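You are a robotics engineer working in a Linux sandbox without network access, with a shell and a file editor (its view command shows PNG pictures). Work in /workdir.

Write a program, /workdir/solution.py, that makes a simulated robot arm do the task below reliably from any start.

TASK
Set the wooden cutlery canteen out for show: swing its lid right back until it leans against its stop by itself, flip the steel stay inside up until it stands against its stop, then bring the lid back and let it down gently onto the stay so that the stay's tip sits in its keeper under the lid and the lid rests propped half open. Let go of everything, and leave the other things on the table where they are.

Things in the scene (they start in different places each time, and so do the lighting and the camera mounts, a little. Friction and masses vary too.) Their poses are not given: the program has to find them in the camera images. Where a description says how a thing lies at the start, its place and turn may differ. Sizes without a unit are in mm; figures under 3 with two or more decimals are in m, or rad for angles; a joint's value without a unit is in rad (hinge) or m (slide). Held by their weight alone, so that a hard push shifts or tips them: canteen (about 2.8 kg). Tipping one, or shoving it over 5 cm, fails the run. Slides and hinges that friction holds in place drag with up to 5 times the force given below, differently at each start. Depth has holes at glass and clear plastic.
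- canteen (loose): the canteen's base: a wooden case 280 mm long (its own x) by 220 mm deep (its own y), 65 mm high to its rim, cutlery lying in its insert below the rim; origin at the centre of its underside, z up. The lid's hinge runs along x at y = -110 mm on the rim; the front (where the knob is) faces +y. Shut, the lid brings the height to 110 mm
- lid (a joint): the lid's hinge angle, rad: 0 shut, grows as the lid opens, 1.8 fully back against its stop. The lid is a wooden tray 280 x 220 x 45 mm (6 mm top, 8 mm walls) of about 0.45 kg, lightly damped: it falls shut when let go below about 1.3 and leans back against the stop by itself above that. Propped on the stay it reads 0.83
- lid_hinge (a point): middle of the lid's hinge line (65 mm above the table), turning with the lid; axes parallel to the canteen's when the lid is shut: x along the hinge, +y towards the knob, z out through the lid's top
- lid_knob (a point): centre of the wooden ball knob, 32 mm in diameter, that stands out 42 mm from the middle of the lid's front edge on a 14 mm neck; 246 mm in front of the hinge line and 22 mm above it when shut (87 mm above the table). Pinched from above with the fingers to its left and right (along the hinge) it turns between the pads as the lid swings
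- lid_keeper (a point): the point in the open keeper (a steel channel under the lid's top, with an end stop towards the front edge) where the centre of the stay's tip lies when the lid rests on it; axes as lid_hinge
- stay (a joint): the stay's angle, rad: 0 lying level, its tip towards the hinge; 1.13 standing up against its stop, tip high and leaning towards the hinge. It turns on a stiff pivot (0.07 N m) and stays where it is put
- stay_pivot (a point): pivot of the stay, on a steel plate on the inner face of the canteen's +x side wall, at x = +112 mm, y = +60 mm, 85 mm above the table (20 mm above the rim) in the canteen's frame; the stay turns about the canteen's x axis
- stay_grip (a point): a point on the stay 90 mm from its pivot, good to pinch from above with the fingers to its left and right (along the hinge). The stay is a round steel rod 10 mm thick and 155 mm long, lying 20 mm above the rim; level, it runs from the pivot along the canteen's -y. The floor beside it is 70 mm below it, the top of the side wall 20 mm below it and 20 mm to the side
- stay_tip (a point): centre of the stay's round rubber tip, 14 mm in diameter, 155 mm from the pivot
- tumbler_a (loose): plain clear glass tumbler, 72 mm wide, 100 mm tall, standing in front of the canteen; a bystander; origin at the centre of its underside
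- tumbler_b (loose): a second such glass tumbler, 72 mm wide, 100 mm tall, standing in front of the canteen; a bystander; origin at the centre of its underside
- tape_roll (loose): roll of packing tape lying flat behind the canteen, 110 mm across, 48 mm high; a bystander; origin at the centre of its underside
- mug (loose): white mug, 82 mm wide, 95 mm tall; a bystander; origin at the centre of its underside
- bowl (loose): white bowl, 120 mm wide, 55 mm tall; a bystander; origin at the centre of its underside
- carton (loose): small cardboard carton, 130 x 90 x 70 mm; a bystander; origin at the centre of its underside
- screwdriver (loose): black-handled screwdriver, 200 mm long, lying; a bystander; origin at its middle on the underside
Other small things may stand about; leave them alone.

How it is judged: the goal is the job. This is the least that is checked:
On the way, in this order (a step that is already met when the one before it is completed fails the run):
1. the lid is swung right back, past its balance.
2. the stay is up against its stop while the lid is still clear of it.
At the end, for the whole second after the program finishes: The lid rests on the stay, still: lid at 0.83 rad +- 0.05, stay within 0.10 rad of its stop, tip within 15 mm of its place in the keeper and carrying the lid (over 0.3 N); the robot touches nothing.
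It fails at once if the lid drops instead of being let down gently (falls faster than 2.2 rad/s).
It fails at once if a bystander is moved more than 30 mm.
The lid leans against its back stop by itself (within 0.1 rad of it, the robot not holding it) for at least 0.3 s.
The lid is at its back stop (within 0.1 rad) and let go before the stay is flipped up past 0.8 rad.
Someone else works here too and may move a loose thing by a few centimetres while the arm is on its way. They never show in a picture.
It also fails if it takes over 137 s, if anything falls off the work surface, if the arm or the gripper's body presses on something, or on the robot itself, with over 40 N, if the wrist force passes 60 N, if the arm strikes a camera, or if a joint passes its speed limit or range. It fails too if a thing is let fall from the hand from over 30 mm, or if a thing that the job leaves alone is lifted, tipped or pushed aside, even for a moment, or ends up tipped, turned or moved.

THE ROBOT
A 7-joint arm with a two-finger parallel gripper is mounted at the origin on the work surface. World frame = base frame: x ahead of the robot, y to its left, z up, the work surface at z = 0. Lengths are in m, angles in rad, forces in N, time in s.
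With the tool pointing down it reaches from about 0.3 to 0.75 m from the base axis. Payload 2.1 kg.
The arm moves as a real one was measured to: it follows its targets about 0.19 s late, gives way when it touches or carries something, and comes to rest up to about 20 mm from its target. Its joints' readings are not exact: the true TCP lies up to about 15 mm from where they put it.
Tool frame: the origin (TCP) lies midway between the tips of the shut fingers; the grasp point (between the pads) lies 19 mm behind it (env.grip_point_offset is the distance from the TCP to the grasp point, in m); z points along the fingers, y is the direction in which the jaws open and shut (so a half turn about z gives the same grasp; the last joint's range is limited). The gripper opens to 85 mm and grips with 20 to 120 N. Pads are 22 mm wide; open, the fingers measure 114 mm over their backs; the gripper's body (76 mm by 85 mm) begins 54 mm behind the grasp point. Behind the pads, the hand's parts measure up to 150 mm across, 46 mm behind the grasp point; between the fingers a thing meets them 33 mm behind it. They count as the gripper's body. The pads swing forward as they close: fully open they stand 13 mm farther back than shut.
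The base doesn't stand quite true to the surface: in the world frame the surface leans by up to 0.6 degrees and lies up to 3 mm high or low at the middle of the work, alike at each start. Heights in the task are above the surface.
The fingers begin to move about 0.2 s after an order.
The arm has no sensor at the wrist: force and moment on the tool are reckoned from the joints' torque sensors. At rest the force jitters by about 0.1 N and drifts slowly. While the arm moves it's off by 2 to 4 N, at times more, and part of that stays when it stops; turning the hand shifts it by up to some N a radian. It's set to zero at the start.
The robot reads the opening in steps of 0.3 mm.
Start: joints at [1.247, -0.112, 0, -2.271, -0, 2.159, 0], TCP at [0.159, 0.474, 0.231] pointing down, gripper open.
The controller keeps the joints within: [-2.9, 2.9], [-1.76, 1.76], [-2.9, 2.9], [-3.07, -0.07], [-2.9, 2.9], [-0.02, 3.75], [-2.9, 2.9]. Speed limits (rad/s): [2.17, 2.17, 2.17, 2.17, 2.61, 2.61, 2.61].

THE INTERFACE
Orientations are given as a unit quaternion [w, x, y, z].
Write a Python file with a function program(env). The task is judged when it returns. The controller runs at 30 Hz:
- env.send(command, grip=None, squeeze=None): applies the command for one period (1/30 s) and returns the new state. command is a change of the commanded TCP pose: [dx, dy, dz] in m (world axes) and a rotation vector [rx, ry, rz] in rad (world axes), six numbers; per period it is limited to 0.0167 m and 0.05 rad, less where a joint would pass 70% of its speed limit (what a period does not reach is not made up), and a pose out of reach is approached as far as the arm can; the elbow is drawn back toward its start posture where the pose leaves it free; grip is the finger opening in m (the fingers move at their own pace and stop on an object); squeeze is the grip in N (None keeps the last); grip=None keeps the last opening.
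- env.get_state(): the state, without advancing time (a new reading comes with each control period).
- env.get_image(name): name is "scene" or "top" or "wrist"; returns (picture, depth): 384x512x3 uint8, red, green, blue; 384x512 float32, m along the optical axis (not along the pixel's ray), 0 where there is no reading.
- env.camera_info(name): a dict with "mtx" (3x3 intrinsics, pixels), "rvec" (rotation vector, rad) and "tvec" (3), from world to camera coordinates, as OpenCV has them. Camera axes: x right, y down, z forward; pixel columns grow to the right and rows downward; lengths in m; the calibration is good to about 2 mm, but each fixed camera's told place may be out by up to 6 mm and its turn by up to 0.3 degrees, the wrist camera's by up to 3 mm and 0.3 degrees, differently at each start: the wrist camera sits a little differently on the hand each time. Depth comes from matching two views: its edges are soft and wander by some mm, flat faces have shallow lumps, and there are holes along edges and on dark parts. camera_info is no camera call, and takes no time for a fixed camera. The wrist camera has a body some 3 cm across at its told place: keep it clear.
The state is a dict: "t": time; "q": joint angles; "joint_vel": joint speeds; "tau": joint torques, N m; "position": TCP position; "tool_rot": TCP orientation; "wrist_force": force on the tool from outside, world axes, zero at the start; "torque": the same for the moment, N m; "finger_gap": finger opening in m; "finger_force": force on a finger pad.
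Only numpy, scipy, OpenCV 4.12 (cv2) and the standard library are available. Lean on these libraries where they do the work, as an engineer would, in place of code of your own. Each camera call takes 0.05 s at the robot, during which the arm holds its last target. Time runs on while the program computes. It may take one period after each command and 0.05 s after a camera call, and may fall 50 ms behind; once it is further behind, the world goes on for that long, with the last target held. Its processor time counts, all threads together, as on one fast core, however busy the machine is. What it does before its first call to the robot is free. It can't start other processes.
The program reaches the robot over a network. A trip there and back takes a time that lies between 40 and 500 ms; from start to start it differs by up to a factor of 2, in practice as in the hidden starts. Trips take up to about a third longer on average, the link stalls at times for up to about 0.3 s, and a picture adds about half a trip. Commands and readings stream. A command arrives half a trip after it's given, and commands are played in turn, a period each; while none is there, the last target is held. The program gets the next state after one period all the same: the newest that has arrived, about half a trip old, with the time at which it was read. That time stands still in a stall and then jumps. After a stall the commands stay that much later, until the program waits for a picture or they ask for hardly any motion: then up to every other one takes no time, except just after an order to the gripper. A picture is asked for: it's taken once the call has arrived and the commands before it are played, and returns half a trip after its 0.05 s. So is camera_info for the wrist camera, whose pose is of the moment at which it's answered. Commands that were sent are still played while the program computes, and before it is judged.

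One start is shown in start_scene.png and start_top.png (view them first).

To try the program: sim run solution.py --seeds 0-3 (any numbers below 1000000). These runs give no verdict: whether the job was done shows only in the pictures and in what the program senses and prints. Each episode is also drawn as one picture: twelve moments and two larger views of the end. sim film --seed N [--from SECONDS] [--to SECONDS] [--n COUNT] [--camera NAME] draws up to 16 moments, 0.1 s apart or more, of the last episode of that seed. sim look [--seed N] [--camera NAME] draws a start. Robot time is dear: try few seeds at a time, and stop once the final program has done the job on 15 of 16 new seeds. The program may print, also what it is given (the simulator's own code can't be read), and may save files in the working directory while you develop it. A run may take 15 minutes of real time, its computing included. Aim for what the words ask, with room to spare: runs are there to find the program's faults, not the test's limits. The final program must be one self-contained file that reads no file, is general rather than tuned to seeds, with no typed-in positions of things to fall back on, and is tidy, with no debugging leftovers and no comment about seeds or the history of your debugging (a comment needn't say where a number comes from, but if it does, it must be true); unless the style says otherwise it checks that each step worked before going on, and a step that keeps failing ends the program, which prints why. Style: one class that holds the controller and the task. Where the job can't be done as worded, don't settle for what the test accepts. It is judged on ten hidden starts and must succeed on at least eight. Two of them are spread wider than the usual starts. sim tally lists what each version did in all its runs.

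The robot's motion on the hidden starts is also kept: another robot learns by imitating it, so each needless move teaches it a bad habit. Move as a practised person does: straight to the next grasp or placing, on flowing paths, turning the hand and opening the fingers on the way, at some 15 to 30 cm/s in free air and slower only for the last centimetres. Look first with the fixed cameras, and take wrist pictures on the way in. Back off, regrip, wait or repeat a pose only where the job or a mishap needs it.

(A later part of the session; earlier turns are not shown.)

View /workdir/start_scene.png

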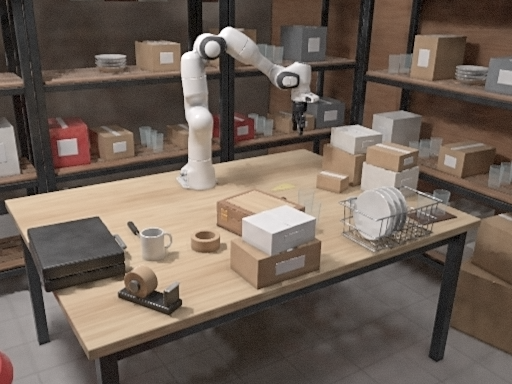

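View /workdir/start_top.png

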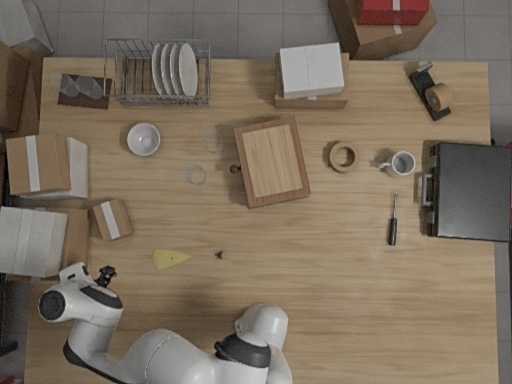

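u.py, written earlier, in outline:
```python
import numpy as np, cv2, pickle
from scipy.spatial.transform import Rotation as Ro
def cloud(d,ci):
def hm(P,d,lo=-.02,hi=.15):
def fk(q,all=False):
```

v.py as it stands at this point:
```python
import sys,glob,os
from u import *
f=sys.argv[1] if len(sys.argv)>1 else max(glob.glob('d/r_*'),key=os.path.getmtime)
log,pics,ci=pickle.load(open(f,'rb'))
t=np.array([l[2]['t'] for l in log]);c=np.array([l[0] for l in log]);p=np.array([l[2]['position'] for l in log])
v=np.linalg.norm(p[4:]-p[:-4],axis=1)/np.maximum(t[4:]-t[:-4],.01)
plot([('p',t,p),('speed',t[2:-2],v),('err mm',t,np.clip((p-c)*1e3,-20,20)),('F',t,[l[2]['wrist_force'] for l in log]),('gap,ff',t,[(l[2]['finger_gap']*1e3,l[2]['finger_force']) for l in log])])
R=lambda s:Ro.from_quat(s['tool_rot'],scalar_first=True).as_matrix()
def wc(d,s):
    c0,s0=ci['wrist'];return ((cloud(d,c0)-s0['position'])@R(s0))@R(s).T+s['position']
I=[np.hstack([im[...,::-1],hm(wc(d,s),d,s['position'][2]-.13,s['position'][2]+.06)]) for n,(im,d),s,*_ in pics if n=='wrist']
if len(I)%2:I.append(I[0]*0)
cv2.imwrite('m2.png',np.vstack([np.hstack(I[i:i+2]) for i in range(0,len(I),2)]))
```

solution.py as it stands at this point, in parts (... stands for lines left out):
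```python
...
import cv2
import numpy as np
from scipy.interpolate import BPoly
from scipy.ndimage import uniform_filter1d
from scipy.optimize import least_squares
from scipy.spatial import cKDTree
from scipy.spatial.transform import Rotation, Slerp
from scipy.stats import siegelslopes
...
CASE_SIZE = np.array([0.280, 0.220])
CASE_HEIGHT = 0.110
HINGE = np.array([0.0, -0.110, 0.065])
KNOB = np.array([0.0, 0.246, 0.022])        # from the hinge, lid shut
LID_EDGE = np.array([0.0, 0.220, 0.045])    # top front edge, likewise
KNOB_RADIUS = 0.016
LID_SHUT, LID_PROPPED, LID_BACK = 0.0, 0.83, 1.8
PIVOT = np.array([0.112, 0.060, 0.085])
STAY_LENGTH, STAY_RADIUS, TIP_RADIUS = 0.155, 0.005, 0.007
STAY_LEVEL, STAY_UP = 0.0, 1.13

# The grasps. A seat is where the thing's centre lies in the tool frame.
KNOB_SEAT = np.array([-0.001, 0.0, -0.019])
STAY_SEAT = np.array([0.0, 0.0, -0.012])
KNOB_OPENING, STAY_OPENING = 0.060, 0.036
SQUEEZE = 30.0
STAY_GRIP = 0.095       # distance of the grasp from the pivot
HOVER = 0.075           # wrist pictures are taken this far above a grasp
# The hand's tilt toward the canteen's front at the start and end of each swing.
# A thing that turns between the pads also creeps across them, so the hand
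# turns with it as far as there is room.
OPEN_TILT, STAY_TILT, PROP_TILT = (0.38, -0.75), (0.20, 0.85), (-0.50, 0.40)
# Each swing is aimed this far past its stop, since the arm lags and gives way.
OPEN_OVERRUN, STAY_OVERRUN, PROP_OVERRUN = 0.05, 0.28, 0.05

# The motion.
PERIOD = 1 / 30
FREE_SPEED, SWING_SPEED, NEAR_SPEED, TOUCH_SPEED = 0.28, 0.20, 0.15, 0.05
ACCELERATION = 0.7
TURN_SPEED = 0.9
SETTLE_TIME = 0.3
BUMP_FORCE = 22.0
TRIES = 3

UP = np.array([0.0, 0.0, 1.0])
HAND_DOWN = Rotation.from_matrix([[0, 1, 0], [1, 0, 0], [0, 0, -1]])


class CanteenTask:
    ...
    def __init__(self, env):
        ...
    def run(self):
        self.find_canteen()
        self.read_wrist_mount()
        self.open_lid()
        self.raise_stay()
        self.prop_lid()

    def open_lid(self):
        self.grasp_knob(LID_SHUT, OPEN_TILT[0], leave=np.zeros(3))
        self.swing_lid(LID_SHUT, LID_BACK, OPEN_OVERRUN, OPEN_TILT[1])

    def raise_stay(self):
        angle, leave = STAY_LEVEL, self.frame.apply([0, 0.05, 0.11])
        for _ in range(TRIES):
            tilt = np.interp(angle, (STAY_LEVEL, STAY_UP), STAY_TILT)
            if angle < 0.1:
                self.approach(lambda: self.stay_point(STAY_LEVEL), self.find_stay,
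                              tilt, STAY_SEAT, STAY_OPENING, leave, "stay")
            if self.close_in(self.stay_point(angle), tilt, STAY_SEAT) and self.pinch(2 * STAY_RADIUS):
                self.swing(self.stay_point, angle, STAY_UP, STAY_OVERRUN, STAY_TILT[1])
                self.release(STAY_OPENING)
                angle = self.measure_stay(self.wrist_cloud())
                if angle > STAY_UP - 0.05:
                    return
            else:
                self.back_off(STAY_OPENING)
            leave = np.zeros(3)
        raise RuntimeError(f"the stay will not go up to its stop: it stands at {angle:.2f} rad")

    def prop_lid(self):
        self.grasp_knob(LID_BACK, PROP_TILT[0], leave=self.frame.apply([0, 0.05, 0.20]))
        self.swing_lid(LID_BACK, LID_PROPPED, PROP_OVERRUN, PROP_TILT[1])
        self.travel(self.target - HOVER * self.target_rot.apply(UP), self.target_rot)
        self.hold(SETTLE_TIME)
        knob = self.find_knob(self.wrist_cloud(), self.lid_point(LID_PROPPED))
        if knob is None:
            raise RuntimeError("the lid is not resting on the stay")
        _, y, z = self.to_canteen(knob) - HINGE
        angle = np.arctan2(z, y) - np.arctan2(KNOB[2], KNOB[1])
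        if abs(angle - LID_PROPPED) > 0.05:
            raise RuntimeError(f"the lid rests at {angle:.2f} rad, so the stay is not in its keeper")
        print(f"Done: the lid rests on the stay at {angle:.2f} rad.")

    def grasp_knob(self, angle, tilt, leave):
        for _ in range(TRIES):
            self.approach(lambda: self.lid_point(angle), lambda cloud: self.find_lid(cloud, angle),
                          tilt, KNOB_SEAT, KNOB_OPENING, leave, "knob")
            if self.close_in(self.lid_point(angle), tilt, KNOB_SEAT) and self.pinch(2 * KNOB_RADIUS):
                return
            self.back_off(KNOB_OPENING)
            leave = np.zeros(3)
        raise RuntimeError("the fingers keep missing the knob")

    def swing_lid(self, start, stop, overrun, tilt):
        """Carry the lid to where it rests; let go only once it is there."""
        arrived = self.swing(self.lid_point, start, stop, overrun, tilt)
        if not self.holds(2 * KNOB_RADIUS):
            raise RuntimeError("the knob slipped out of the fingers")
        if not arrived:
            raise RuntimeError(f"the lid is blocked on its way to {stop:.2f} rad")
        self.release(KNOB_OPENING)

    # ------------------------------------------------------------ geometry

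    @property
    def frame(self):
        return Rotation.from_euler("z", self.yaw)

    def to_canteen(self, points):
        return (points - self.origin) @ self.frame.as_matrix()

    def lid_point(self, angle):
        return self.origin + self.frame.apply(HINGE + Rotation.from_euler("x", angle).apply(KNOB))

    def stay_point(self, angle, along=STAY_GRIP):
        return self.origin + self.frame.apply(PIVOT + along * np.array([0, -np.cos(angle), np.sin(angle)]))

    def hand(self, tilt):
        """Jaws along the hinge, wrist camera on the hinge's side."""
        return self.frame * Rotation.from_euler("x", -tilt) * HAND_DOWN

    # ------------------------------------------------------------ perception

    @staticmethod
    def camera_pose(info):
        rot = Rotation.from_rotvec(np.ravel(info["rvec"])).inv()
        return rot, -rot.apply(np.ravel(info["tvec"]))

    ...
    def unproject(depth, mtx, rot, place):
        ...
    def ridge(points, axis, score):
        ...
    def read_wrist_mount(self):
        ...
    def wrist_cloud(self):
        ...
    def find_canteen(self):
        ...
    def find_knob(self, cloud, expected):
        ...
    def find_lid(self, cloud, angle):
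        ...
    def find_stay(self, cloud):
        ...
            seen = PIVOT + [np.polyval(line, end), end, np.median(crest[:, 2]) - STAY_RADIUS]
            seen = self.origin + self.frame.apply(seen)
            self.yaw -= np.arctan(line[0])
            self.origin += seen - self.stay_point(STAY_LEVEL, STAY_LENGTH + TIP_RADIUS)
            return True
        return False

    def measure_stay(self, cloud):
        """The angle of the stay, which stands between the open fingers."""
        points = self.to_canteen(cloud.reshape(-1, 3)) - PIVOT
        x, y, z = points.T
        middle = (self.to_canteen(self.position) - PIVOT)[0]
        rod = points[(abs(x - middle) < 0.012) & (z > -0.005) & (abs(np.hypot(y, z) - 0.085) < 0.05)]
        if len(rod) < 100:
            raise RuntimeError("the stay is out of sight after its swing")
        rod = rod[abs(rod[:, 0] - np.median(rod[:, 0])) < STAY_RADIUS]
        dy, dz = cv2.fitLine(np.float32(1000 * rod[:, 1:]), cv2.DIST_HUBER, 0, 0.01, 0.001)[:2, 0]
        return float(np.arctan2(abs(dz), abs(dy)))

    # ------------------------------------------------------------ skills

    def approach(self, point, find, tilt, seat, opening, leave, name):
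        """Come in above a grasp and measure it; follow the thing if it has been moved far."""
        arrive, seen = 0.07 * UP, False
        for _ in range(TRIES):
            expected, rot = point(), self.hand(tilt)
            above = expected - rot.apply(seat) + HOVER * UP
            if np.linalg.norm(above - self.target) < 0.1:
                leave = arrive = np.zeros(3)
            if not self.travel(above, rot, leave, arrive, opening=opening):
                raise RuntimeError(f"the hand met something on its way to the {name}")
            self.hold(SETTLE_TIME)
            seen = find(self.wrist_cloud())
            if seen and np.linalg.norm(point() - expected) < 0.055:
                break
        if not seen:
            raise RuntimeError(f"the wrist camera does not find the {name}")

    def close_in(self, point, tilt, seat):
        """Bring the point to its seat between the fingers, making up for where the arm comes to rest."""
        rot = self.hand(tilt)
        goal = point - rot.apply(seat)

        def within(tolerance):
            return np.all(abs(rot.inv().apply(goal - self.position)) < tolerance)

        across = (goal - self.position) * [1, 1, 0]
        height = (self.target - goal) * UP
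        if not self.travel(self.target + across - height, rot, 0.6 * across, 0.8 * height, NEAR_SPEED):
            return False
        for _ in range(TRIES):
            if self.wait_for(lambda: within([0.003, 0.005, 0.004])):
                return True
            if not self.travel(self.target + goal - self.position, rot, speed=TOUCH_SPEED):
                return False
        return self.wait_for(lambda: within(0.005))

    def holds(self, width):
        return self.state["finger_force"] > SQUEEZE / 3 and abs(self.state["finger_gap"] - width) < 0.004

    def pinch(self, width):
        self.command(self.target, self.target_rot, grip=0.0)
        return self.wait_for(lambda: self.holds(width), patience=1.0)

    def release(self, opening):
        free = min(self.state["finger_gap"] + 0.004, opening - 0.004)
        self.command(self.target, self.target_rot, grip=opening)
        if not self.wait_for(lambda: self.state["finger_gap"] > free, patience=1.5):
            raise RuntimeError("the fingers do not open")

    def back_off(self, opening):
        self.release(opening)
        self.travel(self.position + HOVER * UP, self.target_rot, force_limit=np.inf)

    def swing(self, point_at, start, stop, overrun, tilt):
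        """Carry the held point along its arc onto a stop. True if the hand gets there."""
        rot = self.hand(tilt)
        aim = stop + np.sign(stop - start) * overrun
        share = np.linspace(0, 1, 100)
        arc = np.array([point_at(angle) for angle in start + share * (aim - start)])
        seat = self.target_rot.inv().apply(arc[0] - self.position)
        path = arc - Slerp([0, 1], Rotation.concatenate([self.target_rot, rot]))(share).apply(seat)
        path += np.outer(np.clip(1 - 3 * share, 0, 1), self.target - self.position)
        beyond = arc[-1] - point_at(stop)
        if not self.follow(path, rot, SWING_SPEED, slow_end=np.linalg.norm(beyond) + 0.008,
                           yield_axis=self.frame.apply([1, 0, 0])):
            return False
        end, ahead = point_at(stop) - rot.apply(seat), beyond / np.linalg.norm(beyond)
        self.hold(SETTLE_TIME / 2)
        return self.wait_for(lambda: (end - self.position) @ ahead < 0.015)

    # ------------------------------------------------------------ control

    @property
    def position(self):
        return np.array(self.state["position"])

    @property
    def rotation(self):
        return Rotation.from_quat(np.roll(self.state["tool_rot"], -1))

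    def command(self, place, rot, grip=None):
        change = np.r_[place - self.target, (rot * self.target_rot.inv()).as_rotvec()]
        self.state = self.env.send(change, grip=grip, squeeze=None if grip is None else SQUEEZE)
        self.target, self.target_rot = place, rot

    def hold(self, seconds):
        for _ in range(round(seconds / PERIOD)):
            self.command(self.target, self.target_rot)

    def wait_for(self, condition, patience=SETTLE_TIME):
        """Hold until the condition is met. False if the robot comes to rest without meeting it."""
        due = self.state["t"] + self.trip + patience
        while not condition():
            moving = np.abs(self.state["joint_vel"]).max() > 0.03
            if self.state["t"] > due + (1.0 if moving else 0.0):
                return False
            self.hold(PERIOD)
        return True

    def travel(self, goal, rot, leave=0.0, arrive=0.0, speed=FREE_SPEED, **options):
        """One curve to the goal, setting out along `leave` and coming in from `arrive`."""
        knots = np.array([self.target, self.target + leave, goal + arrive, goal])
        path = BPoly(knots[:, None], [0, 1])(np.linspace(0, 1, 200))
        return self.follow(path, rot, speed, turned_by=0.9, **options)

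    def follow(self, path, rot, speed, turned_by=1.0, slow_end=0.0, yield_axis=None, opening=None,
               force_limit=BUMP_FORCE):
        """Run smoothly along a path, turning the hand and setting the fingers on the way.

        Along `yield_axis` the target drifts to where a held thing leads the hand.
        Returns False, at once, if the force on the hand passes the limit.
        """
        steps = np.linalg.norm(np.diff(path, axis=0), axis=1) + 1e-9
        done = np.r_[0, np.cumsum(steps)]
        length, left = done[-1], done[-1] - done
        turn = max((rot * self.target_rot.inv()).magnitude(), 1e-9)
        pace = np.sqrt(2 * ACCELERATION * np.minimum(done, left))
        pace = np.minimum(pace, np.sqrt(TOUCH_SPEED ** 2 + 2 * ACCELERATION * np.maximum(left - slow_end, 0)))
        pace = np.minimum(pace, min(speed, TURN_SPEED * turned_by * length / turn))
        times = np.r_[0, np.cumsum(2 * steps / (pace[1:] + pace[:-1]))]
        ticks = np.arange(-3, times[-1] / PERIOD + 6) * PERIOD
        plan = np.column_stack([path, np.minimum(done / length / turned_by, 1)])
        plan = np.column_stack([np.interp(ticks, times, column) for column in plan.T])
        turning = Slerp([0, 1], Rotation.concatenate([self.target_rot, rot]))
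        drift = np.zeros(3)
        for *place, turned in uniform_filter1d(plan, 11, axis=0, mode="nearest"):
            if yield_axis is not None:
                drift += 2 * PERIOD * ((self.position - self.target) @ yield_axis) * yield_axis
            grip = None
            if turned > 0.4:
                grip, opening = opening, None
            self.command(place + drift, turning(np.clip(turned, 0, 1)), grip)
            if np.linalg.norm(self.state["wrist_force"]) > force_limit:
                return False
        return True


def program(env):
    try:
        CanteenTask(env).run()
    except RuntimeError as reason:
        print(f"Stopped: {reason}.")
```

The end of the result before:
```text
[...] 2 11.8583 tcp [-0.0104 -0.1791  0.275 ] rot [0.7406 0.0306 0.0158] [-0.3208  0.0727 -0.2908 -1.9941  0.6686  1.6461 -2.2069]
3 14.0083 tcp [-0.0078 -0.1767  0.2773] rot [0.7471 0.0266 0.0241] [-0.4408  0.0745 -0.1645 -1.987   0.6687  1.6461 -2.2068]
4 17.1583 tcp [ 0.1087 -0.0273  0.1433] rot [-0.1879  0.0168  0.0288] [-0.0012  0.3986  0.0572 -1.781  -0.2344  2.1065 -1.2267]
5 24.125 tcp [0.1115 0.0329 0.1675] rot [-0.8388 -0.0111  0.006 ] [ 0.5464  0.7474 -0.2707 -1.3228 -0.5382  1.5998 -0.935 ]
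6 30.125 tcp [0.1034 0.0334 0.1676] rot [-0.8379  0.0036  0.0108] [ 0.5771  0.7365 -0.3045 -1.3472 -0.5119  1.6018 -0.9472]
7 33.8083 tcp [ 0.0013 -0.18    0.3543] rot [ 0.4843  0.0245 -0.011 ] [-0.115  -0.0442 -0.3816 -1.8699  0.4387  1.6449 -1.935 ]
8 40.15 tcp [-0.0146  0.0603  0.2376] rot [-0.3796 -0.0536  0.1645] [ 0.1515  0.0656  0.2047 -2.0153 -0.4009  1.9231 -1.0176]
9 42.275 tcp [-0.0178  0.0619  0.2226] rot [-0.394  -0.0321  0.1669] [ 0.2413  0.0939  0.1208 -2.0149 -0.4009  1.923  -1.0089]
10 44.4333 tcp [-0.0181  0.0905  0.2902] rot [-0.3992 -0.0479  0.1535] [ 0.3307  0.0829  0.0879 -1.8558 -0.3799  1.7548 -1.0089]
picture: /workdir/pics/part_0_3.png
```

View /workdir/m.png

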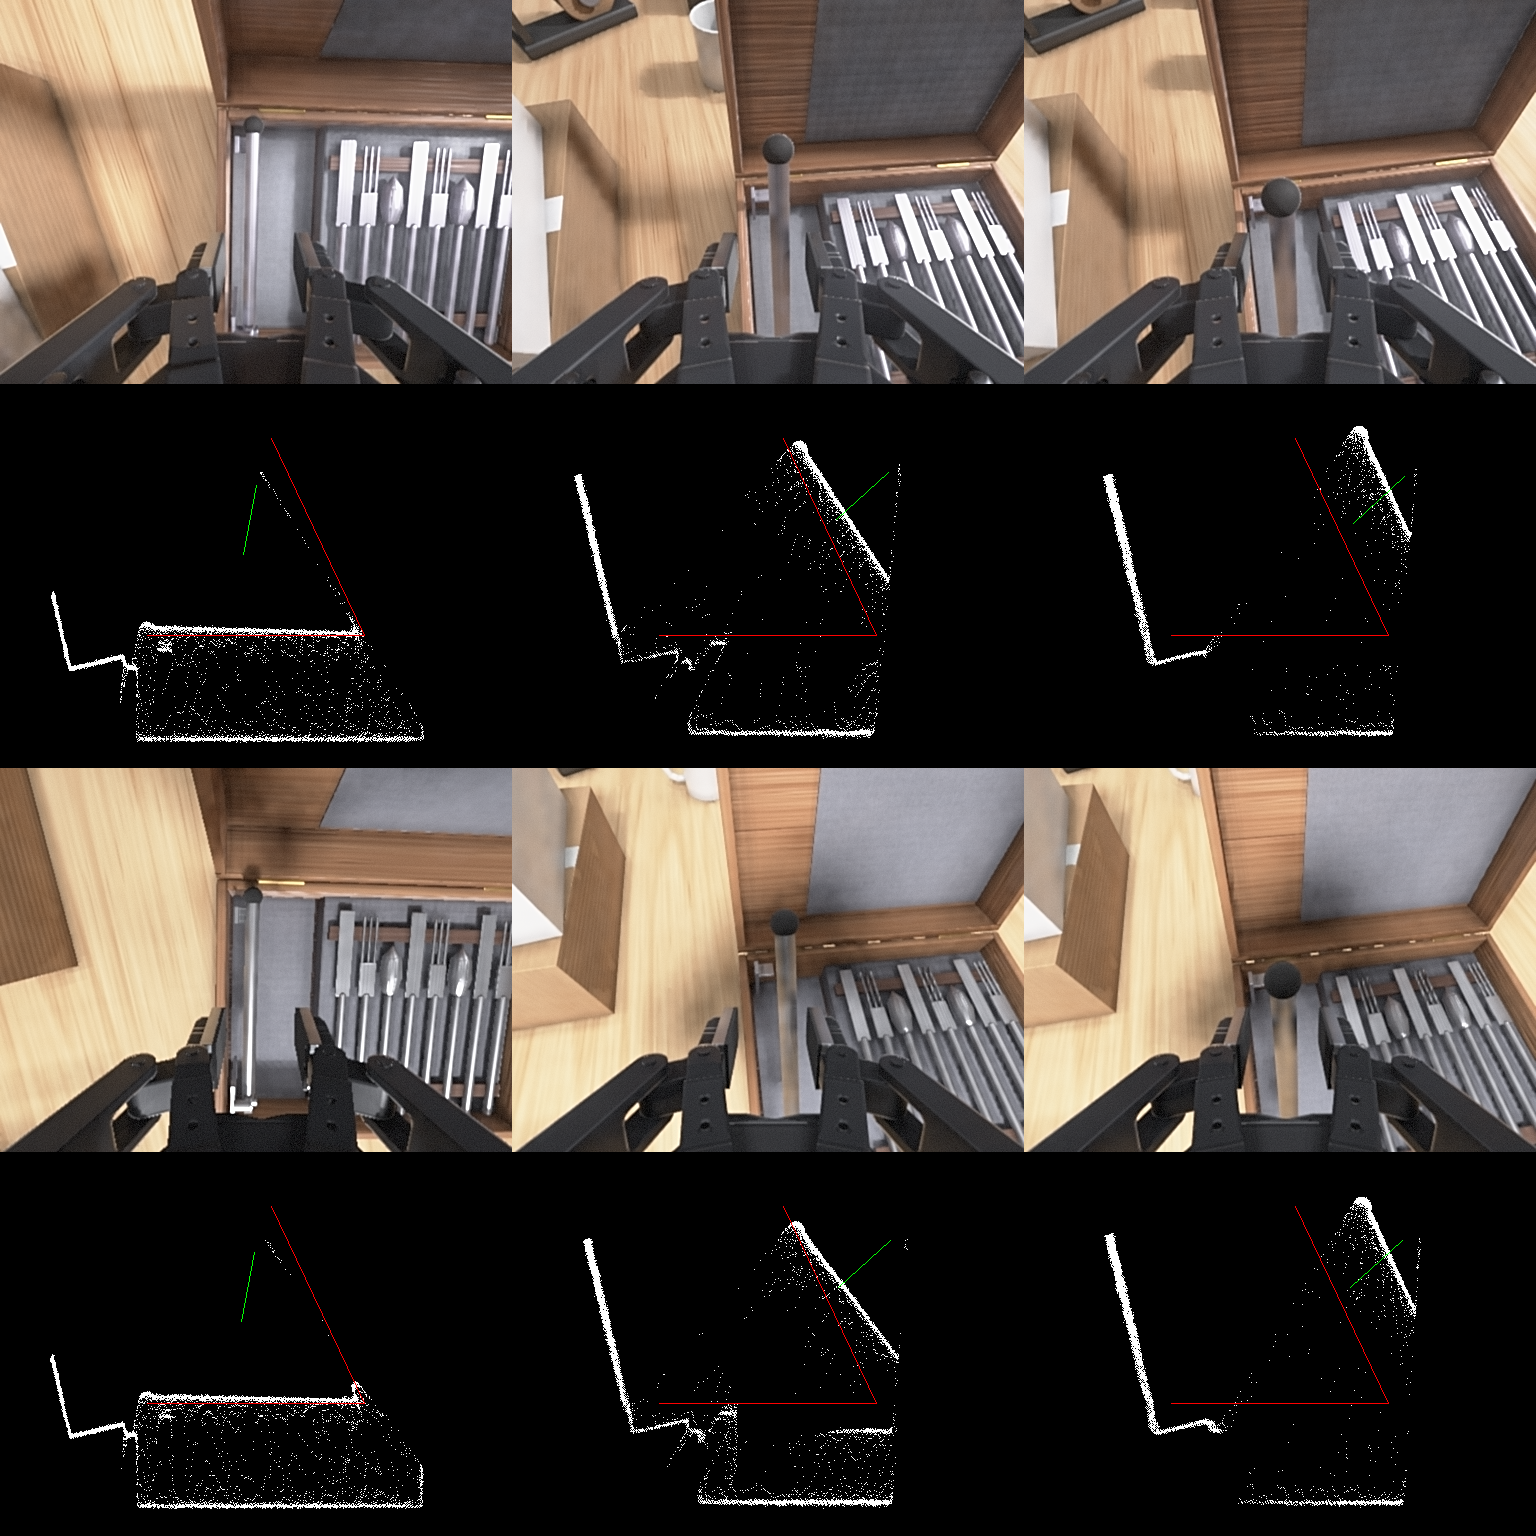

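```bash
cd /workdir; cat > ik.py <<'E'
from u import *
import solution as S
from scipy.optimize import least_squares
def ik(p,R):
    def f(x):
        T=fk(np.insert(x,2,0));return np.r_[T[:3,3]+.1734*T[:3,2]-p,.3*(Ro.from_matrix(T[:3,:3])*R.inv()).as_rotvec()]
    r=least_squares(f,[0,.2,-2,0,2,-1.5]);return np.insert(r.x,2,0),np.linalg.norm(r.fun)
k=S.CanteenTask.__new__(S.CanteenTask)
for x,y,yaw in[(.54,-.075,-.27),(.55,-.1,.17),(.5,-.1,.3),(.46,-.15,.45),(.6,-.15,.45),(.46,.15,.45),(.6,0,.3),(.46,0,0)]:
    k.origin=np.array([x,y,.01]);k.yaw=yaw;p=k.lid_point(1.85)
    print(x,y,yaw,'twist %.2f'%(yaw-np.arctan2(p[1],p[0])),np.array([ik(p,k.hand(t))[0][6] for t in(0,-.2,-.4,-.55,-.75)]),ik(p,k.hand(-.55))[0][3])
print()
for x,y,yaw in[(.53,.04,-.2),(.555,.14,-.05),(.57,.14,-.3),(.61,.18,-.4),(.62,-.15,-.4),(.62,.18,.4),(.45,-.15,.4),(.45,0,0)]:
    k.origin=np.array([x,y,.01]);k.yaw=yaw
    for ro in(0,.3,.45):
        o=[]
        for a,t in((0,0),(1.2,.85)):
            R=k.frame*Ro.from_euler('XYX',[-a,-ro,a-t])*S.HAND_DOWN;q,e=ik(k.stay_point(a,.09)+R.apply([0,0,.012]),R);o+=[q[[1,3,4,5,6]].round(2),round(e,3)]
        print(x,y,yaw,ro,*o)
E
python3 ik.py
```

```text
0.54 -0.075 -0.27 twist 0.23 [-1.8019 -1.9524 -2.0749 -2.1479 -2.2219] -1.7734088201726905
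0.55 -0.1 0.17 twist 0.64 [-2.2102 -2.2932 -2.326  -2.3028 -2.2285] -0.7519974506712594
0.5 -0.1 0.3 twist 0.78 [-2.3496 -2.4275 -2.4588 -2.4432 -2.3513] -0.8743872677634995
0.46 -0.15 0.45 twist 0.99 [-2.5629 -2.6176 -2.6257 -2.5756 -2.5435] -0.4630394064489166
0.6 -0.15 0.45 twist 0.90 [-2.4678 -2.4879 -2.4887 -2.4759 -2.4377] -0.46203975910222106
0.46 0.15 0.45 twist 0.50 [-2.0741 -2.2022 -2.292  -2.3371 -2.3709] -1.6377619770392664
0.6 0 0.3 twist 0.58 [-2.1517 -2.2262 -2.2366 -2.1963 -2.1753] -0.4586862099589024
0.46 0 0 twist 0.41 [-1.979  -2.1275 -2.2405 -2.3039 -2.3639] -1.878586939127449

0.53 0.04 -0.2 0 [ 0.47 -1.89 -0.    2.36 -1.39] 0.0 [ 0.74 -1.33 -0.7   1.55 -0.85] 0.0
0.53 0.04 -0.2 0.3 [ 0.36 -2.18 -0.18  2.84 -1.23] 0.0 [ 0.52 -1.72 -0.9   1.87 -0.8 ] 0.0
0.53 0.04 -0.2 0.45 [ 0.36 -2.26 -0.62  3.05 -0.84] 0.0 [ 0.44 -1.87 -1.04  2.01 -0.75] 0.0
0.555 0.14 -0.05 0 [ 0.58 -1.71 -0.    2.29 -1.37] 0.0 [ 0.93 -1.   -0.7   1.44 -0.93] 0.0
0.555 0.14 -0.05 0.3 [ 0.45 -2.03 -0.17  2.77 -1.21] 0.0 [ 0.65 -1.51 -0.88  1.81 -0.86] 0.0
0.555 0.14 -0.05 0.45 [ 0.44 -2.13 -0.52  2.99 -0.9 ] 0.0 [ 0.56 -1.69 -1.01  1.97 -0.81] 0.0
0.57 0.14 -0.3 0 [ 0.57 -1.71 -0.    2.29 -1.15] 0.0 [ 1.24 -0.45 -0.66  1.16 -0.94] 0.015
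0.57 0.14 -0.3 0.3 [ 0.46 -2.01 -0.31  2.72 -0.88] 0.0 [ 0.84 -1.19 -0.78  1.59 -0.84] 0.0
0.57 0.14 -0.3 0.45 [ 0.44 -2.08 -0.72  2.88 -0.51] 0.0 [ 0.71 -1.42 -0.89  1.76 -0.8 ] 0.0
0.61 0.18 -0.4 0 [ 0.69 -1.52 -0.    2.21 -1.02] 0.0 [ 1.23 -0.45 -0.63  1.2  -0.86] 0.062
0.61 0.18 -0.4 0.3 [ 0.56 -1.83 -0.33  2.62 -0.72] 0.0 [ 1.26 -0.45 -0.77  1.31 -0.98] 0.013
0.61 0.18 -0.4 0.45 [ 0.53 -1.91 -0.67  2.75 -0.41] 0.0 [ 1.02 -0.89 -0.83  1.53 -0.89] 0.0
0.62 -0.15 -0.4 0 [ 0.81 -1.3  -0.    2.11 -1.47] 0.0 [ 1.26 -0.45 -0.78  1.36 -1.17] 0.008
0.62 -0.15 -0.4 0.3 [ 0.63 -1.73 -0.06  2.66 -1.42] 0.0 [ 0.8  -1.28 -0.92  1.85 -1.  ] 0.0
0.62 -0.15 -0.4 0.45 [ 0.6  -1.87 -0.18  2.91 -1.31] 0.0 [ 0.68 -1.49 -1.04  2.04 -0.94] 0.0
0.62 0.18 0.4 0 [ 0.87 -1.19  0.    2.06 -1.71] 0.0 [ 0.91 -1.07 -0.84  1.7  -1.14] 0.0
0.62 0.18 0.4 0.3 [ 0.67 -1.65  0.09  2.62 -1.79] 0.0 [ 0.65 -1.54 -1.05  2.11 -1.04] 0.0
0.62 0.18 0.4 0.45 [ 0.64 -1.8   0.22  2.87 -1.91] 0.0 [ 0.57 -1.69 -1.2   2.28 -0.97] 0.0
0.45 -0.15 0.4 0 [ 0.34 -2.11 -0.    2.44 -2.2 ] 0.0 [ 0.08 -2.37 -1.24  2.28 -0.92] 0.0
0.45 -0.15 0.4 0.3 [ 0.26 -2.3   0.51  2.76 -2.67] 0.0 [-0.02 -2.51 -1.66  2.57 -0.76] 0.0
0.45 -0.15 0.4 0.45 [ 0.25 -2.33  0.97  2.82 -3.1 ] 0.0 [-0.04 -2.53 -1.96  2.7  -0.59] 0.0
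0.45 0 0 0 [ 0.29 -2.17  0.    2.47 -1.62] 0.0 [ 0.37 -1.93 -0.81  1.82 -0.8 ] 0.0
0.45 0 0 0.3 [ 0.21 -2.44  0.08  2.95 -1.69] 0.0 [ 0.21 -2.19 -1.07  2.08 -0.74] 0.0
0.45 0 0 0.45 [ 0.22 -2.5   0.68  3.18 -2.2 ] 0.0 [ 0.15 -2.3  -1.23  2.21 -0.68] 0.0
```

```bash
cd /workdir; python3 - <<'E'
s=open('solution.py').read()
def between(a,b,new):
    global s
    i=s.index(a);j=s.index(b,i);s=s[:i]+new+s[j:]
between("# The grasps.","# The motion.",'''# The grasps. A bite is how far the TCP goes past the centre of the thing; the
# tolerances are along the tool's axes.
KNOB_BITE, KNOB_OPENING, KNOB_SQUEEZE = 0.018, 0.060, 30.0
STAY_BITE, STAY_OPENING, STAY_SQUEEZE = 0.012, 0.036, 20.0
KNOB_TOLERANCE = np.array([0.003, 0.005, 0.0045])
STAY_TOLERANCE = np.array([0.008, 0.005, 0.005])
KNOB_CREEP = 0.006      # how far the knob moves across the pads per radian that it turns in them
STAY_GRIP = 0.090       # distance of the grasp from the pivot
HOVER = 0.075           # wrist pictures are taken this far above a grasp

# The hand turns with lid and stay as far as there is room; a positive tilt
# leans it toward the canteen's front.
TILT_SHUT, TILT_BACK, TILT_PROPPED, TILT_STAY_UP = 0.38, -0.60, 0.65, 0.90
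# Each swing is aimed this far past its stop, since the arm lags and gives way.
OPEN_OVERRUN, STAY_OVERRUN, PROP_OVERRUN = 0.04, 0.08, 0.03

# The arm: its shoulder, the wrist's place behind the TCP and off the tool's
# axis, and how far from the shoulder the wrist can go with the elbow still bent.
SHOULDER = np.array([0.0, 0.0, 0.333])
WRIST_BEHIND, WRIST_ASIDE, WRIST_REACH = 0.2804, 0.088, 0.675

''')
between("    def open_lid(self):","    # ------------------------------------------------------------ geometry",'''    def open_lid(self):
        self.grasp_knob(LID_SHUT, LID_BACK, leave=np.zeros(3))
        self.swing_lid(LID_SHUT, LID_BACK, OPEN_OVERRUN)

    def raise_stay(self):
        angle, leave = STAY_LEVEL, self.frame.apply([0, 0.05, 0.11])
        lean, seat = self.stay_lean(), -STAY_BITE * UP
        for _ in range(TRIES):
            if angle < 0.1:
                self.approach("stay", lambda: self.stay_point(STAY_LEVEL), self.find_stay,
                              self.hand(0.0, lean), seat, STAY_OPENING, leave)
            # The rod turns between the pads only while the pull is upward. From then
            # on the hand's turn drives it, as a sideways pull would drag the canteen.
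            angles = np.linspace(angle, STAY_UP + STAY_OVERRUN, 100)
            first_tilt = max(0.0, TILT_STAY_UP - (STAY_UP - angle) - 0.15)
            tilts = np.interp(angles, [max(angle, 0.5), angles[-1]], [first_tilt, TILT_STAY_UP])
            rots = self.hand(tilts, lean, np.minimum(angles, STAY_UP))
            if (self.close_in(self.stay_point(angle), rots[0], seat, STAY_TOLERANCE)
                    and self.pinch(2 * STAY_RADIUS, STAY_SQUEEZE)):
                self.swing(np.array([self.stay_point(a) for a in angles]), rots)
                self.release(STAY_OPENING)
                angle = self.measure_stay(self.wrist_cloud())
                if angle > STAY_UP - 0.045:
                    return
            else:
                self.back_off(STAY_OPENING)
            leave = np.zeros(3)
        raise RuntimeError(f"the stay will not go up to its stop: it stands at {angle:.2f} rad")

    def prop_lid(self):
        self.grasp_knob(LID_BACK, LID_PROPPED, leave=self.frame.apply([0, 0.05, 0.20]))
        self.swing_lid(LID_BACK, LID_PROPPED, -PROP_OVERRUN)
        self.travel(self.target - HOVER * self.target_rot.apply(UP), self.target_rot)
        self.hold(SETTLE_TIME)
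        knob = self.find_knob(self.wrist_cloud(), self.lid_point(LID_PROPPED))
        if knob is None:
            raise RuntimeError("the lid is not resting on the stay")
        _, y, z = self.to_canteen(knob) - HINGE
        angle = np.arctan2(z, y) - np.arctan2(KNOB[2], KNOB[1])
        if abs(angle - LID_PROPPED) > 0.05:
            raise RuntimeError(f"the lid rests at {angle:.2f} rad, so the stay is not in its keeper")
        print(f"Done: the lid rests on the stay at {angle:.2f} rad.")

    def grasp_knob(self, start, stop, leave):
        """Take the knob off centre, so that it creeps over the middle of the pads in the swing."""
        for _ in range(TRIES):
            seat = -KNOB_BITE * UP - self.knob_creep(start, stop) / 2
            self.approach("knob", lambda: self.lid_point(start), lambda cloud: self.find_lid(cloud, start),
                          self.hand(self.knob_tilt(start)), seat, KNOB_OPENING, leave)
            if (self.close_in(self.lid_point(start), self.hand(self.knob_tilt(start)), seat, KNOB_TOLERANCE)
                    and self.pinch(2 * KNOB_RADIUS, KNOB_SQUEEZE)):
                return
            self.back_off(KNOB_OPENING)
            leave = np.zeros(3)
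        raise RuntimeError("the fingers keep missing the knob")

    def swing_lid(self, start, stop, overrun):
        """Carry the lid to where it rests; let go only once it is there."""
        arc = np.array([self.lid_point(angle) for angle in np.linspace(start, stop + overrun, 100)])
        rots = self.hand(np.linspace(self.knob_tilt(start), self.knob_tilt(stop), len(arc)))
        arrived = self.swing(arc, rots, self.knob_creep(start, stop))
        if not self.holds(2 * KNOB_RADIUS):
            raise RuntimeError("the knob slipped out of the fingers")
        if not arrived:
            raise RuntimeError(f"the lid is blocked on its way to {stop:.2f} rad")
        self.release(KNOB_OPENING)

''')
between("    def hand(self, tilt):","    # ------------------------------------------------------------ perception",'''    def hand(self, tilt, lean=0.0, stay_angle=STAY_LEVEL):
        """Jaws along the hinge, wrist camera on the hinge's side; `lean` rolls the hand about the stay."""
        turns = np.stack(np.broadcast_arrays(-stay_angle, -lean, stay_angle - tilt), axis=-1)
        return self.frame * Rotation.from_euler("XYX", turns) * HAND_DOWN

    @staticmethod
    def first_in_reach(point, rots):
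        """Index of the first hand pose that the arm reaches with ease, or else of the easiest."""
        axes = rots.apply(UP)
        span = point - WRIST_BEHIND * axes - SHOULDER
        aside = np.linalg.norm(np.cross(span, axes), axis=1) - WRIST_ASIDE
        return np.argmin(np.maximum(np.hypot(np.sum(span * axes, axis=1), aside), WRIST_REACH))

    def knob_tilt(self, angle):
        """The hand's tilt on the knob at each of the lid's three resting angles."""
        tilts = np.linspace(TILT_BACK, 0.1, 71)
        back = tilts[self.first_in_reach(self.lid_point(LID_BACK), self.hand(tilts))]
        propped = min(back + LID_BACK - LID_PROPPED, TILT_PROPPED)
        return {LID_SHUT: TILT_SHUT, LID_PROPPED: propped, LID_BACK: back}[angle]

    def knob_creep(self, start, stop):
        """How the knob moves in the tool frame during a swing."""
        turn = stop - start + self.knob_tilt(stop) - self.knob_tilt(start)
        return np.array([KNOB_CREEP * turn, 0.0, 0.0])

    def stay_lean(self):
        """The least lean toward the robot that keeps the raised stay within reach."""
        leans = np.linspace(0.0, 0.45, 10)
        return leans[self.first_in_reach(self.stay_point(STAY_UP), self.hand(TILT_STAY_UP, leans, STAY_UP))]

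''')
between("    def measure_stay(self","    # ------------------------------------------------------------ control",'''    def measure_stay(self, cloud):
        """The angle of the stay between the open fingers; also updates the canteen's place from its tip."""
        points = self.to_canteen(cloud.reshape(-1, 3))
        grasp = self.to_canteen(self.position - STAY_BITE * self.rotation.apply(UP))
        rod = points[(abs(points[:, 0] - grasp[0]) < 0.014) & (points[:, 2] > PIVOT[2] - 0.005)
                     & (np.linalg.norm(points - grasp, axis=1) < 0.09)]
        if len(rod) < 100:
            raise RuntimeError("the stay is out of sight after its swing")
        dy, dz, y, z = cv2.fitLine(np.float32(1000 * rod[:, 1:]), cv2.DIST_L1, 0, 0.01, 0.001)[:, 0]
        angle = float(np.arctan2(abs(dz), abs(dy)))
        rod = rod[abs((rod[:, 1:] - np.array([y, z]) / 1000) @ [dz, -dy]) < STAY_RADIUS]
        along = rod @ [0, -np.cos(angle), np.sin(angle)]
        tip = np.median(rod[along > along.max() - 2 * TIP_RADIUS], axis=0)
        tip -= STAY_RADIUS * np.array([0, np.sin(angle), np.cos(angle)])
        self.origin += self.origin + self.frame.apply(tip) - self.stay_point(angle, STAY_LENGTH)
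        return angle

    # ------------------------------------------------------------ skills

    @staticmethod
    def way_out(rot):
        """The most upward direction in which a thing can pass between the jaws."""
        jaws = rot.apply([0, 1, 0])
        way = UP - jaws[2] * jaws
        return way / np.linalg.norm(way)

    def approach(self, name, point, find, rot, seat, opening, leave):
        """Come in above a grasp and measure it; follow the thing if it has been moved far."""
        arrive, seen = 0.07 * self.way_out(rot), False
        for _ in range(TRIES):
            expected = point()
            above = expected - rot.apply(seat) + HOVER * self.way_out(rot)
            if np.linalg.norm(above - self.target) < 0.1:
                leave = arrive = np.zeros(3)
            if not self.travel(above, rot, leave, arrive, opening=opening):
                raise RuntimeError(f"the hand met something on its way to the {name}")
            self.hold(SETTLE_TIME)
            seen = find(self.wrist_cloud())
            self.recover_target()
            if seen and np.linalg.norm(point() - expected) < 0.055:
                break
        if not seen:
            raise RuntimeError(f"the wrist camera does not find the {name}")

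    def close_in(self, point, rot, seat, tolerance):
        """Bring the point to its seat in the tool frame, making up for where the arm comes to rest."""
        goal = point - rot.apply(seat)

        def within(limits):
            return np.all(abs(rot.inv().apply(goal - self.position)) < limits)

        aim = goal + (self.target - self.position) * [1, 1, 0]
        height = ((self.target - aim) @ self.way_out(rot)) * self.way_out(rot)
        across = aim + height - self.target
        if not self.travel(aim, rot, 0.6 * across, 0.8 * height, NEAR_SPEED):
            return False
        for _ in range(TRIES):
            if self.wait_for(lambda: within(tolerance)):
                return True
            miss = goal - self.position
            if not within(0.015) or not self.travel(self.target + miss, rot, speed=TOUCH_SPEED):
                return False
        return self.wait_for(lambda: within(1.5 * tolerance))

    def holds(self, width):
        return self.state["finger_force"] > 8.0 and abs(self.state["finger_gap"] - width) < 0.004

    def pinch(self, width, squeeze):
        self.command(self.target, self.target_rot, 0.0, squeeze)
        return self.wait_for(lambda: self.holds(width), patience=1.0)

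    def release(self, opening):
        free = min(self.state["finger_gap"] + 0.004, opening - 0.004)
        self.command(self.target, self.target_rot, opening)
        if not self.wait_for(lambda: self.state["finger_gap"] > free, patience=1.5):
            raise RuntimeError("the fingers do not open")

    def back_off(self, opening):
        self.release(opening)
        above = self.position + HOVER * self.way_out(self.target_rot)
        self.travel(above, self.target_rot, force_limit=np.inf)
        self.wait_for(lambda: np.linalg.norm(above - self.position) < HOVER / 2)

    def swing(self, arc, rots, creep=np.zeros(3)):
        """Carry the held point along its arc and slowly onto the stop. True if the hand gets there."""
        share = np.linspace(0, 1, len(arc))
        seat = self.target_rot.inv().apply(arc[0] - self.position)
        path = arc - rots.apply(seat + np.outer(share, creep))
        slack = np.outer(np.clip(1 - 3 * share, 0, 1), self.target - path[0])
        if not self.follow(path + slack, rots, SWING_SPEED, slow_end=0.02, yield_axis=self.frame.apply([1, 0, 0])):
            return False
        self.hold(SETTLE_TIME / 2)
        ahead = (arc[-1] - arc[-2]) / np.linalg.norm(arc[-1] - arc[-2])

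        def arrived():
            return (path[-1] - self.position) @ ahead < 0.018

        if self.wait_for(arrived):
            return True
        if np.dot(self.state["wrist_force"], ahead) < -5.0:
            return (path[-1] - self.position) @ ahead < 0.03
        self.travel(self.target + 0.7 * (path[-1] - self.position), rots[-1], speed=TOUCH_SPEED)
        return self.wait_for(arrived)

''')
between("    def command(self","    def hold(self",'''    def command(self, place, rot, grip=None, squeeze=None):
        change = np.r_[place - self.target, (rot * self.target_rot.inv()).as_rotvec()]
        self.state = self.env.send(change, grip=grip, squeeze=squeeze)
        self.target, self.target_rot = place, rot

    def recover_target(self):
        """At rest in free air: if the controller cut commands short, count on from the pose reached."""
        if (np.linalg.norm(self.target - self.position) > 0.025
                or (self.target_rot * self.rotation.inv()).magnitude() > 0.1):
            self.target, self.target_rot = self.position, self.rotation

''')
between("    def travel(self","def program(env)",'''    def travel(self, goal, rot, leave=0.0, arrive=0.0, speed=FREE_SPEED, **options):
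        """One curve to the goal, setting out along `leave` and coming in from `arrive`."""
        knots = np.array([self.target, self.target + leave, goal + arrive, goal])
        path = BPoly(knots[:, None], [0, 1])(np.linspace(0, 1, 200))
        done = self.distances(path)
        turning = Slerp([0, 1], Rotation.concatenate([self.target_rot, rot]))
        return self.follow(path, turning(np.minimum(1.1 * done / done[-1], 1)), speed, **options)

    @staticmethod
    def distances(path):
        return np.r_[0, np.cumsum(np.linalg.norm(np.diff(path, axis=0), axis=1) + 1e-9)]

    def follow(self, path, rots, speed, slow_end=0.0, yield_axis=None, opening=None, force_limit=BUMP_FORCE):
        """Run smoothly through the poses, setting the fingers on the way.

        Along `yield_axis` the target drifts to where a held thing leads the hand.
        Returns False, at once, if the force on the hand passes the limit.
        """
        done = self.distances(path)
        left = done[-1] - done
        pace = np.minimum(speed, np.sqrt(2 * ACCELERATION * np.minimum(done, left)))
        pace = np.minimum(pace, np.sqrt(TOUCH_SPEED ** 2 + 2 * ACCELERATION * np.maximum(left - slow_end, 0)))
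        moving = 2 * np.diff(done) / (pace[1:] + pace[:-1])
        turning = (rots[1:] * rots[:-1].inv()).magnitude() / TURN_SPEED
        times = np.r_[0, np.cumsum(np.maximum(moving, turning))]
        ticks = np.arange(-4, times[-1] / PERIOD + 6) * PERIOD
        first = self.target_rot
        plan = np.column_stack([path, (rots * first.inv()).as_rotvec()])
        plan = np.column_stack([np.interp(ticks, times, column) for column in plan.T])
        drift = np.zeros(3)
        for tick, pose in enumerate(uniform_filter1d(plan, 11, axis=0, mode="nearest")):
            if yield_axis is not None:
                drift += YIELD_RATE * PERIOD * ((self.position - self.target) @ yield_axis) * yield_axis
            self.command(pose[:3] + drift, Rotation.from_rotvec(pose[3:]) * first,
                         opening if tick == len(ticks) // 2 else None)
            if np.linalg.norm(self.state["wrist_force"]) > force_limit:
                return False
        return True


''')
s=s.replace("SETTLE_TIME = 0.3\n","YIELD_RATE = 2.0        # per second\nSETTLE_TIME = 0.3\n")
open('solution.py','w').write(s)
h=open('harness.txt').read()
h=h.replace("_wrap('measure_stay',lambda *a:'')","_wrap('measure_stay',lambda s,o,y,a:(s.frame.inv().apply(s.origin-o),'lean %.2f back %.2f'%(s.stay_lean(),s.knob_tilt(LID_BACK))))")
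open('harness.txt','w').write(h)
E
cat solution.py harness.txt extra.txt > dev.py; sim run dev.py --seeds 2-3;sim run dev.py --seeds 8; python3 v.py
```

View /workdir/m.png

```text
seed 2: ran (48.42 s, 0.25 s of it while the program computed)
  peaks (forces smoothed over 0.04 s; joint_speed as a share of its limit): {'wrist_N': 8.99, 'joint_speed': 0.43}
  printed:
      4.7 find_lid True (array([-0.0011, -0.003 ,  0.0125]), 0.024)
      7.4 pinch True (array([-0.0036, -0.0019, -0.0195]), 0.030184)
          lid before (1.8, array([-2.2735, -1.5789,  2.9498])) after (1.799, array([ 0.8236, -1.7641, -0.3649])) inhand [ 0.0015 -0.0006 -0.0184] spring [ 0.0027  0.0008 -0.0011]
     17.2 find_stay True (array([-0.003 , -0.0093,  0.0018]), -0.03)
     19.8 pinch True (array([ 0.0011, -0.0017, -0.0145]), 0.009261)
          force [-2.0399 -1.9565 -1.8399] [ 0.0047 -0.0013  0.0074]
     24.3 measure_stay 1.0089603662490845 (array([-0.0047,  0.0151, -0.0007]), 'lean 0.00 back -0.60')
     26.2 pinch True (array([-0.0005, -0.    , -0.0127]), 0.008917999999999999)
          force [ 0.8014 -2.341   1.6583] [0.0004 0.0028 0.0023]
     29.5 measure_stay 1.1395347118377686 (array([0.0007, 0.0006, 0.0008]), 'lean 0.00 back -0.60')
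     33.5 find_lid True (array([-0.0018, -0.0146, -0.008 ]), 0.047)
          nudge [ 0.0052 -0.0034  0.0018]
     38.7 pinch True (array([-0.0009,  0.0008, -0.0182]), 0.030184)
          lid before (0.821, array([ 0.3009, -0.5919,  6.7695])) after (0.823, array([ 0.8607, -0.3364,  0.8354])) inhand [ 0.0007 -0.0007 -0.0169] spring [-0.0019 -0.0015 -0.013 ]
    Done: the lid rests on the stay at 0.82 rad.
    d/r_18175.pkl trip 0.5 pose [0.5172 0.0416 0.0065] -0.14755092940450307 t 46.7417
seed 3: ran (39.45 s, 0.15 s of it while the program computed)
  peaks (forces smoothed over 0.04 s; joint_speed as a share of its limit): {'wrist_N': 8.55, 'joint_speed': 0.55}
  printed:
      4.4 find_lid True (array([0.0096, 0.0015, 0.011 ]), -0.005)
      6.6 pinch True (array([-0.0021, -0.0007, -0.0198]), 0.030527)
          lid before (1.797, array([-3.5131, -1.1215,  0.0292])) after (1.797, array([-1.321 , -0.5847, -3.1653])) inhand [ 0.0055 -0.0005 -0.0198] spring [ 0.0022  0.005  -0.0017]
     15.3 find_stay True (array([-0.008 , -0.0094,  0.0029]), -0.009)
     17.5 pinch True (array([ 0.001 , -0.0009, -0.014 ]), 0.008917999999999999)
          force [ 1.3128 -1.2779 -2.6979] [-0.0019 -0.0028  0.0054]
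     21.5 measure_stay 1.0549211502075195 (array([0.0058, 0.0134, 0.0005]), 'lean 0.00 back -0.29')
     22.9 pinch True (array([ 0.0022,  0.0022, -0.0166]), 0.008917999999999999)
          force [ 0.4128 -2.9819 -2.0443] [ 0.0004 -0.0005  0.0031]
     25.6 measure_stay 1.140698790550232 (array([-0.0014,  0.0049,  0.0004]), 'lean 0.00 back -0.31')
     28.7 find_lid True (array([-0.0056, -0.012 , -0.0078]), 0.048)
     31.2 pinch True (array([ 0.0021, -0.0012, -0.0203]), 0.030184)
          lid before (0.821, array([-1.9736, -0.827 ,  1.5547])) after (0.822, array([-0.5944, -1.1966, -1.2156])) inhand [ 0.0036 -0.0005 -0.0208] spring [-0.0034  0.0021 -0.0122]
    Done: the lid rests on the stay at 0.82 rad.
    d/r_2718.pkl trip 0.3 pose [ 0.5334 -0.1246  0.007 ] 0.23819929026444656 t 37.8333
seed 2 drawn, picture: /workdir/pics/film_10_2.png
seed 3 drawn, picture: /workdir/pics/film_10_3.png
2 run
seed 8: ran (42.18 s, 0.25 s of it while the program computed)
  peaks (forces smoothed over 0.04 s; joint_speed as a share of its limit): {'wrist_N': 8.5, 'joint_speed': 0.42}
  printed:
      4.2 find_lid True (array([ 0.0053, -0.0004,  0.0156]), 0.022)
      6.5 pinch True (array([-0.0008,  0.001 , -0.0205]), 0.030184)
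          lid before (1.796, array([-1.5067,  0.3013, -1.0265])) after (1.799, array([ 0.6868, -0.2079, -2.4907])) inhand [ 0.0035  0.0008 -0.0195] spring [0.001  0.0026 0.0006]
     15.0 find_stay True (array([ 0.0021, -0.0095, -0.0002]), -0.037)
     17.2 pinch True (array([ 0.0014,  0.0001, -0.0136]), 0.008917999999999999)
          force [-2.5498  2.8795 -0.6192] [0.005  0.0012 0.0078]
     21.4 measure_stay 0.9594120383262634 (array([-0.0086,  0.0162,  0.002 ]), 'lean 0.20 back -0.60')
     23.0 pinch True (array([ 0.0025, -0.0009, -0.0127]), 0.009261)
          force [0.751  0.7023 2.7302] [0.0011 0.0034 0.002 ]
     25.9 measure_stay 1.140587568283081 (array([0.0022, 0.0003, 0.0014]), 'lean 0.20 back -0.60')
     29.4 find_lid True (array([ 0.0039, -0.0175, -0.0106]), 0.07)
          nudge [ 0.0058 -0.0032  0.0012]
     34.0 pinch True (array([-0.0015,  0.0021, -0.0185]), 0.030184)
          lid before (0.822, array([0.5251, 0.5414, 8.802 ])) after (0.823, array([2.5732, 1.7905, 0.8658])) inhand [-0.0008  0.0006 -0.0168] spring [-0.0006 -0.0046 -0.0136]
    Done: the lid rests on the stay at 0.82 rad.
    d/r_30583.pkl trip 0.42500000000000004 pose [0.5569 0.1375 0.0082] -0.005962939630124328 t 40.6583
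seed 8 drawn, picture: /workdir/pics/film_11_8.png
1 run
```

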